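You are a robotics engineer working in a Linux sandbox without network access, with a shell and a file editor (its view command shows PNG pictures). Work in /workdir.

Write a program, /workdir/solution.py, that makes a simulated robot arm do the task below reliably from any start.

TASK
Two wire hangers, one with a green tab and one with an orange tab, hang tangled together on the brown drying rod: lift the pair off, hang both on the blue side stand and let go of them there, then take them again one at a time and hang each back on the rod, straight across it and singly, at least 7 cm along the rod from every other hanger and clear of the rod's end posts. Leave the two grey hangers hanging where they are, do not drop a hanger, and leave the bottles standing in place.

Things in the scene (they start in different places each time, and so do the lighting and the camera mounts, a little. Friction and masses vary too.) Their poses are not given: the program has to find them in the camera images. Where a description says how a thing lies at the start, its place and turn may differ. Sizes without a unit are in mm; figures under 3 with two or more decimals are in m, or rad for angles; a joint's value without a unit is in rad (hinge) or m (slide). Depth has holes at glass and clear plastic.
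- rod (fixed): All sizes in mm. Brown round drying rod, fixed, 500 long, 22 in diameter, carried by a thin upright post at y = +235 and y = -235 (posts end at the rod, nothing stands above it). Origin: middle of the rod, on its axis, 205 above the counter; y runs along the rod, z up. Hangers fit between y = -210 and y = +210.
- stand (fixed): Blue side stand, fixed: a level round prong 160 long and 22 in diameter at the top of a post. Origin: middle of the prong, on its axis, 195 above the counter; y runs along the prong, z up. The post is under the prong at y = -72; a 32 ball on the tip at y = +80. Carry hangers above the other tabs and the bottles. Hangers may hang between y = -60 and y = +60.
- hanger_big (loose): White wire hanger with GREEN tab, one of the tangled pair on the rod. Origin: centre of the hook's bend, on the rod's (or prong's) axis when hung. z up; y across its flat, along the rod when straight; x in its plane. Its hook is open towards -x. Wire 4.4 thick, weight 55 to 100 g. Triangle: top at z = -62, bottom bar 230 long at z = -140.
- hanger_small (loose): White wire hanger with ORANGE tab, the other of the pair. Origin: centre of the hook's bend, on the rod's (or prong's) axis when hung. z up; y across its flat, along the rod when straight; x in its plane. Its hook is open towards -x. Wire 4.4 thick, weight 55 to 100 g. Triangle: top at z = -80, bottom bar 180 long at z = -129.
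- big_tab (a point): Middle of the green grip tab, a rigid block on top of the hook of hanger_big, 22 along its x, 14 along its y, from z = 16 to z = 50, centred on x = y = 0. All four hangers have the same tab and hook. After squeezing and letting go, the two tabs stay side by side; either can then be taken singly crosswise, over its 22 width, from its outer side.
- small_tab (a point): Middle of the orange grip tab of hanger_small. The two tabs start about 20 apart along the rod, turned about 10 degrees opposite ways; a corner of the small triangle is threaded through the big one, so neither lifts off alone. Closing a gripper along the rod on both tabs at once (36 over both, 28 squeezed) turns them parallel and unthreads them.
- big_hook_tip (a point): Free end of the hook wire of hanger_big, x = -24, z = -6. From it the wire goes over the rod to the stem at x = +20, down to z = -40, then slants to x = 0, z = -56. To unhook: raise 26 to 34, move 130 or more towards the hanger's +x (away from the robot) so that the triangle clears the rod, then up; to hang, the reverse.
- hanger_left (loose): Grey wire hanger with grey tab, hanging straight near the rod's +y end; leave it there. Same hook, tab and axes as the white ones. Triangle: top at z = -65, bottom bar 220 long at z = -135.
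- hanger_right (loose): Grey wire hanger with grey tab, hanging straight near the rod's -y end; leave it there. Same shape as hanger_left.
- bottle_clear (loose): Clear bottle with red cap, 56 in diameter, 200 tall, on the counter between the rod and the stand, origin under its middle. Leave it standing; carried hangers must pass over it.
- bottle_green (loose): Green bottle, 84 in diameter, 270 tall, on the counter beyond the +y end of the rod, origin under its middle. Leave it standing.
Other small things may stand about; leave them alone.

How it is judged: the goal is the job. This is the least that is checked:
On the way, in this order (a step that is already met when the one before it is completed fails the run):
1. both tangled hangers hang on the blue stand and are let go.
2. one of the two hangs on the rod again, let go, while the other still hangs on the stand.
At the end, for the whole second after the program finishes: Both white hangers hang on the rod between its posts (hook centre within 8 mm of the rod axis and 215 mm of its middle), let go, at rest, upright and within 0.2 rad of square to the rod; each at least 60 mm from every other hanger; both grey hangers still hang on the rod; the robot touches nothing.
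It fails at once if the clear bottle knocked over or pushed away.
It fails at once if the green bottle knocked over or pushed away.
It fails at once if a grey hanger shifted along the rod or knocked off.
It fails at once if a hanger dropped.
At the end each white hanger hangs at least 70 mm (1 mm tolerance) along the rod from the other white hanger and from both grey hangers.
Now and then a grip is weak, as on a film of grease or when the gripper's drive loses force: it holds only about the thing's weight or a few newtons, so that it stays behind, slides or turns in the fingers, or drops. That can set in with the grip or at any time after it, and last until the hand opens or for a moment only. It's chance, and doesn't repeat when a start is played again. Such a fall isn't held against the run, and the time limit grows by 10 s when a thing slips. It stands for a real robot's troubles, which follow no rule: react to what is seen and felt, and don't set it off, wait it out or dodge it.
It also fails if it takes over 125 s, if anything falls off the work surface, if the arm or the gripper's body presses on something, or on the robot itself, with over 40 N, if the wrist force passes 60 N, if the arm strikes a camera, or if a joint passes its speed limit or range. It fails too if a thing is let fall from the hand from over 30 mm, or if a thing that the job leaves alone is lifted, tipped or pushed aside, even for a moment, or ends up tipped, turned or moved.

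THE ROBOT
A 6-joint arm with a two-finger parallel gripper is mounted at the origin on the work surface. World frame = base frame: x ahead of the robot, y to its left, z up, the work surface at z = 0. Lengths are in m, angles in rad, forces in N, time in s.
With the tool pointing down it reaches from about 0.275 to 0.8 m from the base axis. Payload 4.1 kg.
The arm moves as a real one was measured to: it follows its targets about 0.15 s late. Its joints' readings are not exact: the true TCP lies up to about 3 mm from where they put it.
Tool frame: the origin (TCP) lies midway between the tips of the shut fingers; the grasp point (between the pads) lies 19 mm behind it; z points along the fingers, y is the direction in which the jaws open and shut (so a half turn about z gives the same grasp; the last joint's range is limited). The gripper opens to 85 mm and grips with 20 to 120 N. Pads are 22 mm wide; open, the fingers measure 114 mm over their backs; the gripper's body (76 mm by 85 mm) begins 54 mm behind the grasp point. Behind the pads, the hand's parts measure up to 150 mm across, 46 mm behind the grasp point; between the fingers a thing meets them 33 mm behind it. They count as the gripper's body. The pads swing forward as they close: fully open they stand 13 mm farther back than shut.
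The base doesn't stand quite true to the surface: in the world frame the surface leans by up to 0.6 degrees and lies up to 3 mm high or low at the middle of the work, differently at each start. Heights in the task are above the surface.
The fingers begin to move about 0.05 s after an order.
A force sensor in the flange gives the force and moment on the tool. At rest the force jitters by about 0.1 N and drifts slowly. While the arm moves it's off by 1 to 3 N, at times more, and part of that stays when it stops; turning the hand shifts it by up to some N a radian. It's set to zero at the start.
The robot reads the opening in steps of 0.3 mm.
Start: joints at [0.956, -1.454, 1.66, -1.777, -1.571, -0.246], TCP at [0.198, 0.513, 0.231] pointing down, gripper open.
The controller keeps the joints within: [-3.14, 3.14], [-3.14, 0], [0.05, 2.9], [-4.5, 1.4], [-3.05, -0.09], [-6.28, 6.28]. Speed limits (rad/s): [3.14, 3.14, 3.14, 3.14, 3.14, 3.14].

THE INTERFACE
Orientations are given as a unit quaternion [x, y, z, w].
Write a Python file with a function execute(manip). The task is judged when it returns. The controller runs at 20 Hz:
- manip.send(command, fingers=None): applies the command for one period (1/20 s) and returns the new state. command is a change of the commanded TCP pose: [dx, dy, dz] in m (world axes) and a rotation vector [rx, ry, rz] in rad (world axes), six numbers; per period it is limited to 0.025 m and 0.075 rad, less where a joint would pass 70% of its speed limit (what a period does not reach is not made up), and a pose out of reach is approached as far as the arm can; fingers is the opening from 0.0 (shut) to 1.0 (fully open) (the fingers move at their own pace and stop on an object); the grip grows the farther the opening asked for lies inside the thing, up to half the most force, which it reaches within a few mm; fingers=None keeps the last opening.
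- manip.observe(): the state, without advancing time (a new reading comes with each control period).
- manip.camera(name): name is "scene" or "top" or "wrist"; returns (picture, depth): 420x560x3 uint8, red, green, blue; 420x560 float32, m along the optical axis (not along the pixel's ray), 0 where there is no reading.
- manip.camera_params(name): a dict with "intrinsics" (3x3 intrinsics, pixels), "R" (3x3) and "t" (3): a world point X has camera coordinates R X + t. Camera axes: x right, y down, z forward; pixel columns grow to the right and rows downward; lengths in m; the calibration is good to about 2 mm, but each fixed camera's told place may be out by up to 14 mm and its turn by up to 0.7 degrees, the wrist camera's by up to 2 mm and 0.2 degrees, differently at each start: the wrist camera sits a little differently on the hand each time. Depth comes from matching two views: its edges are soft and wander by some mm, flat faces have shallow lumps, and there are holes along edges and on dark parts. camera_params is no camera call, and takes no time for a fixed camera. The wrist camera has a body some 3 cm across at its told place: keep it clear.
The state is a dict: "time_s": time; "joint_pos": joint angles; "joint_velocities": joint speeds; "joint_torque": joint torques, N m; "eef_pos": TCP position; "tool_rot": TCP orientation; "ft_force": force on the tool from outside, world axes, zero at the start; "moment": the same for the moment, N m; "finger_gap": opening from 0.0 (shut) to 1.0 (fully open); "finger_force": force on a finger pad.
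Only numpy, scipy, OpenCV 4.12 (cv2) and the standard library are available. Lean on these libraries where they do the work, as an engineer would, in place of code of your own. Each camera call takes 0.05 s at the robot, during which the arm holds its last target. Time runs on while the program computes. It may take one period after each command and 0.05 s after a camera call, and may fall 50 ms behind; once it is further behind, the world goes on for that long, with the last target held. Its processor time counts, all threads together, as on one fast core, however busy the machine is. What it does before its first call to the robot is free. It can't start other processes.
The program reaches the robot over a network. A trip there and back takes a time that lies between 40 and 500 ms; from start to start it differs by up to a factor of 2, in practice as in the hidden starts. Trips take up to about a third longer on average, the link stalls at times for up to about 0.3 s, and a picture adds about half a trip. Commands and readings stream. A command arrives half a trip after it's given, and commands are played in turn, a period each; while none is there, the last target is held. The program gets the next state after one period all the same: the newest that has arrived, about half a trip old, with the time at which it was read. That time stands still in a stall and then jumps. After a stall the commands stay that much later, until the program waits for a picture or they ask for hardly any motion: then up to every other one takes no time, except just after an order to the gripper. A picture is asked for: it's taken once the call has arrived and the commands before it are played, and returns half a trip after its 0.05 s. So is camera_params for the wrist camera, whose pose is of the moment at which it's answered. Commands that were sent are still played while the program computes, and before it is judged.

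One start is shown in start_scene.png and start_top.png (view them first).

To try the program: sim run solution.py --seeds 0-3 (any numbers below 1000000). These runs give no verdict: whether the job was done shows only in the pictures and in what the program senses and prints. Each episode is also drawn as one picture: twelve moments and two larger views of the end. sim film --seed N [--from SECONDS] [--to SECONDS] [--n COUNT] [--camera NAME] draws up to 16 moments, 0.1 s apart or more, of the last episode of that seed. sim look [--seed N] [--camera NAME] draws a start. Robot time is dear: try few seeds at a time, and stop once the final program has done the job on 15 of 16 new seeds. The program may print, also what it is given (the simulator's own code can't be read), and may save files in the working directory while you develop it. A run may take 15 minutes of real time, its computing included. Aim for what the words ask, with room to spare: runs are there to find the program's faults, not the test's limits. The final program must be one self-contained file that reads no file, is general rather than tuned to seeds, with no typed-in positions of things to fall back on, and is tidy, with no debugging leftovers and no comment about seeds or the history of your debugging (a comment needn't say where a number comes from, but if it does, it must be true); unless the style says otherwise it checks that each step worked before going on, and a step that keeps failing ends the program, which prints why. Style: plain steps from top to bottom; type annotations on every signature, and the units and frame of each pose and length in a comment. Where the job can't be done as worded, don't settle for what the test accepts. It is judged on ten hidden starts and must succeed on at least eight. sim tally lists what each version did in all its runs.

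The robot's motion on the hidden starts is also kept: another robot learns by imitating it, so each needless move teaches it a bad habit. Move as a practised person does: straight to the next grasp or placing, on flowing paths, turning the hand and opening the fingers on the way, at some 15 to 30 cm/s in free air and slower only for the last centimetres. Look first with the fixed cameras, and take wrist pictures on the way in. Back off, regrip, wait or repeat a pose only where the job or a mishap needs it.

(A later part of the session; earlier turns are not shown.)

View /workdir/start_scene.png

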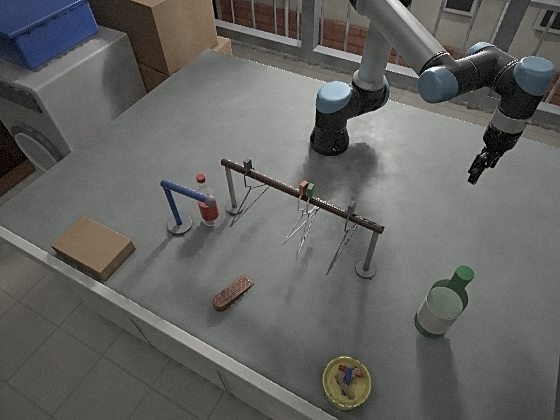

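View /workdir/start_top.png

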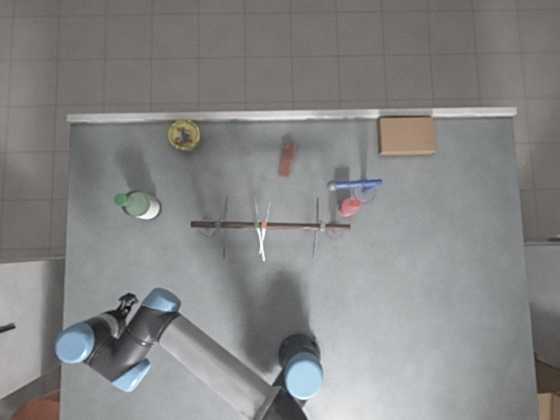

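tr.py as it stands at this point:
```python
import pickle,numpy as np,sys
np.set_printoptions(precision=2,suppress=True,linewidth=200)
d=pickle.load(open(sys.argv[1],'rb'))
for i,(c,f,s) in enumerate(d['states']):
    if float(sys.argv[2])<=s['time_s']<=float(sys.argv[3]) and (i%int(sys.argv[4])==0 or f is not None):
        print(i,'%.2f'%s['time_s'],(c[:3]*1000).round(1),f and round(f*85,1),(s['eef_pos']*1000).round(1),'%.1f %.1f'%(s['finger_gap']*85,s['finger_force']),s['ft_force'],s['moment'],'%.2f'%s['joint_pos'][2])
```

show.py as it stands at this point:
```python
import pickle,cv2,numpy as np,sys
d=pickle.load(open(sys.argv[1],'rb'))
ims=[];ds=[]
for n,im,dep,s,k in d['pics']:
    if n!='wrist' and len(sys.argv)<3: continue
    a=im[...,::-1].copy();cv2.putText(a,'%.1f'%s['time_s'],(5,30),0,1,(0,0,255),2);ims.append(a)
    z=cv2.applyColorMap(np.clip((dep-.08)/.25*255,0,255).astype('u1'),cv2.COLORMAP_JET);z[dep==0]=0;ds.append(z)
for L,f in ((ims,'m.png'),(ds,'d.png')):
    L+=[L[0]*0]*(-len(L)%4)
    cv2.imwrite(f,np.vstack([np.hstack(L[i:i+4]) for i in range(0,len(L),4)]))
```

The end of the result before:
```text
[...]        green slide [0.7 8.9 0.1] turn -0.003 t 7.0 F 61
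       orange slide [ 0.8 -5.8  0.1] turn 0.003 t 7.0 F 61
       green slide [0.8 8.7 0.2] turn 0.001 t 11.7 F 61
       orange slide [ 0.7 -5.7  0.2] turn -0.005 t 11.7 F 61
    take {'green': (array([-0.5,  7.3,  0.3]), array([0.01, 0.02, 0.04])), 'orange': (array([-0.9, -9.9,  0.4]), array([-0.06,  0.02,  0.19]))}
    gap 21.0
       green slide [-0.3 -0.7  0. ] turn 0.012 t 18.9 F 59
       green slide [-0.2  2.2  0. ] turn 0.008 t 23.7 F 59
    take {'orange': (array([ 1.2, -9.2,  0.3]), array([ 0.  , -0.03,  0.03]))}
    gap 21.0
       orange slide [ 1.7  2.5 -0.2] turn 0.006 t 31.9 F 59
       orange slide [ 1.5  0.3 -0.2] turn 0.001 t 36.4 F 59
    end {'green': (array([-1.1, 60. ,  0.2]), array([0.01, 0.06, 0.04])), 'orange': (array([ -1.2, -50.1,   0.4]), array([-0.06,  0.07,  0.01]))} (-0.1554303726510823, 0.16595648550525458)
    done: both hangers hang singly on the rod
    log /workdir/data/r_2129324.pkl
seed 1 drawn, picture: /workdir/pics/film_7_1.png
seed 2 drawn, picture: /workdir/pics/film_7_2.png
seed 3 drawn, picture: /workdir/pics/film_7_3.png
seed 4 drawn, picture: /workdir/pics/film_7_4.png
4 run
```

```bash
cd /workdir; python3 tr.py data/r_2129987.pkl 27.5 32.5 2; echo; python3 tr.py data/r_2129992.pkl 15.5 20.5 2;  python3 show.py data/r_2129992.pkl; sim tally
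```

View /workdir/m.png

View /workdir/pics/film_7_3.png

```text
484 27.59 [ 0.  -1.9 -4.9] None [ 507.1 -339.4  260.5] 50.0 0.0 [-0.16  0.62  0.2 ] [ 0.01 -0.01  0.01] 1.42
486 27.69 [ 0.  -0.5 -3.9] None [ 507.1 -340.1  259.4] 50.0 0.0 [0.25 1.22 0.54] [0.03 0.   0.02] 1.43
488 27.77 [ 0.  -0.  -3.5] None [ 507.2 -342.   256.3] 50.0 0.0 [0.34 0.71 0.71] [ 0.04 -0.01  0.01] 1.43
490 27.90 [ 0.   0.  -3.3] None [ 507.2 -346.6  246.9] 50.0 0.0 [0.29 0.71 0.59] [-0.01 -0.    0.02] 1.44
492 27.99 [ 0.   0.  -2.3] None [ 507.2 -349.4  239. ] 50.0 0.0 [ 0.68  0.5  -0.04] [-0.02 -0.01  0.01] 1.45
494 28.10 [ 0.   0.  -0.8] None [ 507.2 -350.9  230.4] 50.0 0.0 [0.   0.38 0.62] [-0.01 -0.01  0.01] 1.47
496 28.20 [ 0.   0.  -0.1] None [ 507.2 -351.2  223.3] 50.0 0.0 [0.06 0.23 0.59] [ 0.01 -0.01  0.  ] 1.48
497 28.25 [0. 0. 0.] 0.0 [ 507.2 -351.3  220.1] 50.0 0.0 [ 0.66 -0.12 -0.23] [-0.   -0.    0.01] 1.49
498 28.30 [0. 0. 0.] None [ 507.2 -351.3  217.2] 50.0 0.0 [ 0.05  0.32 -0.03] [-0.   -0.01  0.  ] 1.49
500 28.36 [0. 0. 0.] None [ 507.2 -351.3  214.6] 50.0 0.0 [0.25 0.38 0.5 ] [ 0.   -0.01  0.  ] 1.50
502 28.50 [0. 0. 0.] None [ 507.2 -351.3  211.3] 49.4 0.0 [0.55 0.52 0.12] [ 0.01 -0.01  0.01] 1.51
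504 28.60 [0. 0. 0.] None [ 507.2 -351.4  210.7] 35.7 0.0 [0.45 0.36 0.12] [-0.   -0.01  0.01] 1.51
506 28.69 [0. 0. 0.] None [ 507.1 -351.4  210.5] 22.0 11.0 [-7.5   0.12  6.77] [-0.07  2.34  0.03] 1.51
508 28.80 [0. 0. 0.] None [ 507.1 -351.8  210.9] 21.0 58.9 [-2.03 -1.34  5.24] [-0.45  0.77  0.03] 1.51
510 28.89 [0.  0.  0.4] None [ 507.  -351.7  210.9] 21.0 59.6 [-2.25  0.14  5.71] [-0.09  0.73  0.02] 1.51
512 28.99 [0.1 0.  1.7] None [ 507.  -351.6  210.7] 21.7 10.9 [-1.44  0.39  1.43] [-0.05  0.57  0.01] 1.51
514 29.09 [0.2 0.  3.1] None [ 507.1 -351.4  210.4] 22.0 3.1 [-1.17  0.31  0.14] [-0.02  0.39  0.02] 1.51
516 29.18 [0.2 0.  3.5] None [ 507.1 -351.4  210.5] 22.0 2.9 [-0.66  0.14  0.2 ] [-0.02  0.28  0.01] 1.51
518 29.26 [0.2 0.  3.2] None [ 507.2 -351.3  210.9] 22.0 2.8 [-0.63  0.36 -0.14] [-0.01  0.18  0.01] 1.51
520 29.39 [0.1 0.  2. ] None [ 507.4 -351.3  214.3] 22.0 2.6 [-0.35  0.26 -0.61] [-0.    0.2   0.01] 1.50
522 29.50 [0.  0.  0.6] None [ 507.8 -351.3  220. ] 22.0 2.2 [-0.05  0.45 -0.2 ] [-0.    0.21  0.  ] 1.49
524 29.60 [0. 0. 0.] None [ 508.3 -351.3  226.4] 22.0 3.0 [-0.45  0.2  -0.4 ] [-0.    0.19  0.01] 1.47
526 29.70 [0. 0. 0.] None [ 508.7 -351.3  232.4] 22.0 3.1 [-0.11  0.81 -0.29] [-0.    0.16  0.01] 1.46
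528 30.20 [0. 0. 0.] None [ 509.2 -351.3  239.4] 21.7 3.0 [-0.02  0.33 -0.39] [0.   0.02 0.  ] 1.44
530 30.30 [0. 0. 0.] None [ 509.2 -351.3  239.4] 21.7 3.0 [ 0.06  0.53 -0.41] [0.01 0.03 0.01] 1.44
532 30.39 [0. 0. 0.] None [ 509.2 -351.3  239.4] 21.7 3.0 [ 0.05  0.56 -0.27] [0.   0.02 0.  ] 1.44
534 30.50 [0. 0. 0.] None [ 509.2 -351.3  239.4] 21.7 3.0 [-0.03  0.27 -0.43] [0.01 0.03 0.01] 1.44
536 30.60 [0. 0. 0.] None [ 509.2 -351.3  239.4] 21.7 3.0 [-0.03  0.46 -0.43] [0.01 0.02 0.01] 1.44
538 30.63 [0. 0. 0.] None [ 509.2 -351.3  239.4] 21.7 3.0 [-0.4   0.41 -0.46] [0.01 0.02 0.  ] 1.44
539 30.63 [0. 0. 0.] 50.0 [ 509.2 -351.3  239.4] 21.7 3.0 [-0.4   0.41 -0.46] [0.01 0.02 0.  ] 1.44
540 30.63 [0. 0. 0.] None [ 509.2 -351.3  239.4] 21.7 3.0 [-0.4   0.41 -0.46] [0.01 0.02 0.  ] 1.44
542 30.89 [0. 0. 0.] None [ 509.2 -351.3  239.4] 21.7 3.0 [-0.21  0.37 -0.37] [ 0.    0.02 -0.  ] 1.44
544 30.98 [-0.1 -0.   0.9] None [ 509.2 -351.3  239.4] 21.7 3.0 [-0.23  0.29 -0.33] [ 0.01  0.02 -0.  ] 1.44
546 31.10 [-0.3 -0.   3.4] None [ 509.2 -351.3  239.4] 22.3 0.1 [-0.03  0.42 -0.36] [0.01 0.   0.  ] 1.44
548 31.20 [-0.4 -0.   4.2] None [ 509.2 -351.3  239.4] 36.0 0.0 [-0.08  0.31 -0.36] [ 0.01  0.01 -0.  ] 1.44
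550 31.29 [-0.2 -0.   1.9] None [ 509.2 -351.3  239.4] 49.0 0.0 [-0.11  0.23 -0.19] [ 0. -0.  0.] 1.44
552 31.40 [-0.  -0.   0.2] None [ 509.1 -351.3  239.7] 50.0 0.0 [ 0.17  0.6  -0.81] [-0.01  0.    0.01] 1.44
554 31.50 [0. 0. 0.] None [ 508.9 -351.3  242.1] 50.0 0.0 [ 0.28  0.31 -1.06] [ 0.01 -0.    0.01] 1.44
556 32.04 [ 0.   0.  -0.2] None [ 507.2 -351.4  260.4] 50.0 0.0 [-0.1   0.74 -0.38] [0.   0.   0.01] 1.40
558 32.15 [ 0.   0.3 -2.1] None [ 507.2 -351.4  260.4] 50.0 0.0 [-0.01  0.77 -0.58] [ 0.   -0.    0.02] 1.40
560 32.25 [ 0.1  0.6 -4.6] None [ 507.2 -351.4  260.4] 50.0 0.0 [-0.07  0.64 -0.62] [ 0.   -0.    0.02] 1.40
562 32.34 [ 0.1  0.4 -4.9] None [ 507.2 -351.4  260.3] 50.0 0.0 [ 0.17  0.66 -0.28] [-0.   -0.    0.01] 1.40
564 32.43 [ 0.   0.1 -3.8] None [ 507.3 -351.2  259.3] 50.0 0.0 [-0.73  0.49  0.09] [-0.01 -0.01  0.01] 1.41
566 32.48 [ 0.   0.  -3.5] None [ 507.3 -351.   258. ] 50.0 0.0 [-0.35  0.46  0.66] [ 0.01 -0.01  0.  ] 1.41

258 15.55 [ 0.   0.  -3.5] None [ 446.4 -278.4  258. ] 50.0 0.0 [-0.6  -0.3  -0.73] [-0.03  0.02  0.  ] 1.67
260 15.65 [ 0.   0.  -3.3] None [ 446.6 -275.   253.8] 50.0 0.0 [0.12 0.15 0.65] [-0.02  0.    0.01] 1.68
262 15.69 [ 0.   0.  -2.3] None [ 446.7 -273.   251.1] 50.0 0.0 [-0.1  -0.13 -0.38] [-0.  0.  0.] 1.69
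264 15.85 [ 0.   0.  -0.9] None [ 447.  -266.6  239.9] 50.0 0.0 [-1.15  0.29 -0.98] [0.04 0.01 0.01] 1.72
266 15.96 [ 0.   0.  -0.1] None [ 447.1 -264.8  232.5] 50.0 0.0 [-0.49 -0.02 -0.01] [0.03 0.02 0.01] 1.74
267 16.01 [0. 0. 0.] 0.0 [ 447.1 -264.4  229. ] 50.0 0.0 [-0.75 -0.07 -0.72] [0.01 0.01 0.  ] 1.74
268 16.03 [0. 0. 0.] None [ 447.1 -264.3  227.3] 50.0 0.0 [-1.4  -0.31 -1.07] [0.01 0.01 0.01] 1.75
270 16.16 [0. 0. 0.] None [ 447.  -264.1  219.2] 50.0 0.0 [-0.83  0.35 -0.67] [ 0.01  0.   -0.01] 1.76
272 16.26 [0. 0. 0.] None [ 447.  -264.   214.7] 50.0 0.0 [-0.85  0.38  0.22] [0.02 0.01 0.01] 1.77
274 16.36 [0. 0. 0.] None [ 447.  -264.   212.5] 43.0 0.0 [-0.84 -0.22 -0.5 ] [ 0.01 -0.    0.  ] 1.78
276 16.45 [0. 0. 0.] None [ 447.  -264.   211.7] 29.3 0.0 [-0.88  0.04 -0.15] [0.01 0.01 0.  ] 1.78
278 16.55 [0. 0. 0.] None [ 446.9 -264.3  211.8] 20.7 58.8 [-4.14 -1.14  5.73] [-0.38  0.97 -0.02] 1.78
280 16.66 [0.  0.1 0.4] None [ 447.  -264.4  211.9] 20.7 58.8 [-3.67 -1.13  5.84] [-0.45  0.79 -0.  ] 1.78
282 16.76 [0.  0.5 1.7] None [ 446.9 -264.3  211.8] 21.3 29.8 [-3.02 -0.54  2.06] [-0.2   0.62 -0.01] 1.78
284 16.85 [0.1 0.8 3. ] None [ 446.9 -264.1  211.5] 22.0 3.4 [-1.94 -0.   -0.45] [-0.03  0.29 -0.  ] 1.78
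286 16.96 [0.1 1.  3.4] None [ 447.  -264.   211.4] 22.0 2.9 [-2.02 -0.04 -0.2 ] [-0.05  0.28 -0.01] 1.78
288 17.05 [0.1 0.9 3.2] None [ 447.  -263.9  211.6] 22.0 2.7 [-1.45  0.27 -0.79] [-0.03  0.11  0.  ] 1.78
290 17.15 [0.  0.6 2.1] None [ 447.  -263.6  212.8] 22.0 2.6 [-0.98  0.21 -1.07] [-0.04  0.14 -0.  ] 1.78
292 17.24 [0.  0.2 0.7] None [ 447.1 -262.7  215.9] 22.0 2.3 [-1.21 -0.31 -1.61] [-0.04  0.14 -0.  ] 1.77
294 17.35 [0.  0.  0.1] None [ 447.2 -261.1  221.7] 22.0 2.3 [-1.24 -0.09 -0.95] [-0.04  0.16  0.  ] 1.76
296 17.43 [0. 0. 0.] None [ 447.4 -259.6  226.9] 21.7 2.8 [-1.42 -0.08 -1.43] [-0.04  0.13  0.  ] 1.75
298 18.06 [ 0.   0.  -0.1] None [ 447.7 -255.8  240.4] 0.0 0.0 [-0.71  0.26 -0.81] [-0.01 -0.    0.  ] 1.73
300 18.15 [ 0.   0.  -0.9] None [ 447.7 -255.8  240.4] 0.0 0.1 [-0.64  0.23 -0.42] [ 0.01  0.04 -0.  ] 1.73
302 18.28 [ 0.   0.  -1.5] None [ 447.7 -255.8  240.4] 0.0 0.0 [-0.52  0.23 -0.75] [ 0.01 -0.01 -0.  ] 1.73
304 18.35 [ 0.   0.  -0.9] None [ 447.7 -255.8  240.4] 0.0 0.0 [-0.53  0.32 -0.53] [0.01 0.01 0.01] 1.73
306 18.48 [ 0.   0.  -0.1] None [ 447.7 -255.8  240.3] 0.0 0.0 [-0.38  0.23 -0.72] [0.01 0.01 0.01] 1.73
308 18.58 [0. 0. 0.] None [ 447.7 -255.8  239.5] 0.0 0.0 [-0.45  0.07 -0.73] [0.01 0.01 0.01] 1.73
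310 18.65 [0. 0. 0.] None [ 447.8 -255.8  238.3] -0.0 2.6 [-0.55  1.57  5.43] [ 0.23 -0.    0.  ] 1.73
311 18.70 [0. 0. 0.] 50.0 [ 448.  -256.   237.7] -0.0 6.2 [-0.86  3.27 14.42] [ 0.49 -0.09  0.01] 1.74
312 18.77 [0. 0. 0.] None [ 447.8 -255.8  235.7] 0.0 0.0 [-0.83  0.18 -1.1 ] [0.01 0.03 0.  ] 1.74
314 18.87 [0. 0. 0.] None [ 447.7 -255.8  234.1] 0.0 0.0 [-0.78  0.38 -0.29] [ 0.01  0.01 -0.  ] 1.74
316 18.98 [-0.  -0.2  0.8] None [ 447.7 -255.8  233.5] 0.0 0.0 [-0.77  0.26 -0.27] [0.01 0.01 0.01] 1.74
318 19.08 [-0.1 -1.   3.6] None [ 447.7 -255.8  233.4] 4.8 0.0 [-0.7   0.17 -0.24] [0.02 0.02 0.01] 1.75
320 19.16 [-0.1 -1.6  5.4] None [ 447.7 -255.8  233.4] 15.6 0.0 [-0.71  0.21 -0.47] [-0.    0.02  0.01] 1.75
322 19.28 [-0.1 -1.   3.4] None [ 447.7 -255.8  233.4] 34.4 0.0 [-0.73  0.14 -0.27] [0.01 0.01 0.  ] 1.75
324 19.38 [-0.  -0.2  0.8] None [ 447.6 -256.   234.1] 48.7 0.0 [-0.66 -0.19 -0.62] [0.02 0.01 0.01] 1.74
326 19.43 [0. 0. 0.] None [ 447.6 -256.3  235.1] 50.0 0.0 [-1.13  0.03 -0.67] [0.03 0.   0.01] 1.74
328 19.58 [0. 0. 0.] None [ 447.4 -259.3  245.5] 50.0 0.0 [-0.46  0.4  -0.67] [ 0.02 -0.    0.  ] 1.72
330 20.18 [ 0.  -0.1 -0.9] None [ 447.  -264.   261.4] 50.0 0.0 [-0.72  0.5  -0.52] [0.01 0.   0.01] 1.68
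332 20.29 [ 0.  -0.4 -3.5] None [ 447.  -264.   261.4] 50.0 0.0 [-0.78  0.69 -0.54] [0.02 0.02 0.01] 1.68
334 20.38 [ 0.  -0.4 -5.1] None [ 447.  -264.   261.4] 50.0 0.0 [-0.87  0.82 -0.48] [0.01 0.01 0.01] 1.68
336 20.49 [ 0.  -0.2 -4.4] None [ 447.  -264.   261.3] 50.0 0.0 [-0.61  0.55 -0.29] [ 0.02 -0.    0.01] 1.68
version 1, grab.py: 1 runs, on seeds 0; peak wrist force 0 N, highest fall 0 mm, largest shift of a thing to be left alone 0 mm
version 2, dev.py: 1 runs, on seeds 0; peak wrist force 0 N, highest fall 0 mm, largest shift of a thing to be left alone 0 mm
version 3, dev.py: 1 runs, on seeds 0; peak wrist force 9 N, highest fall 0 mm, largest shift of a thing to be left alone 0 mm
version 4, dev.py: 4 runs, on seeds 1-4; peak wrist force 11 N, highest fall 0 mm, largest shift of a thing to be left alone 0 mm
The program as it stands hasn't run.
```

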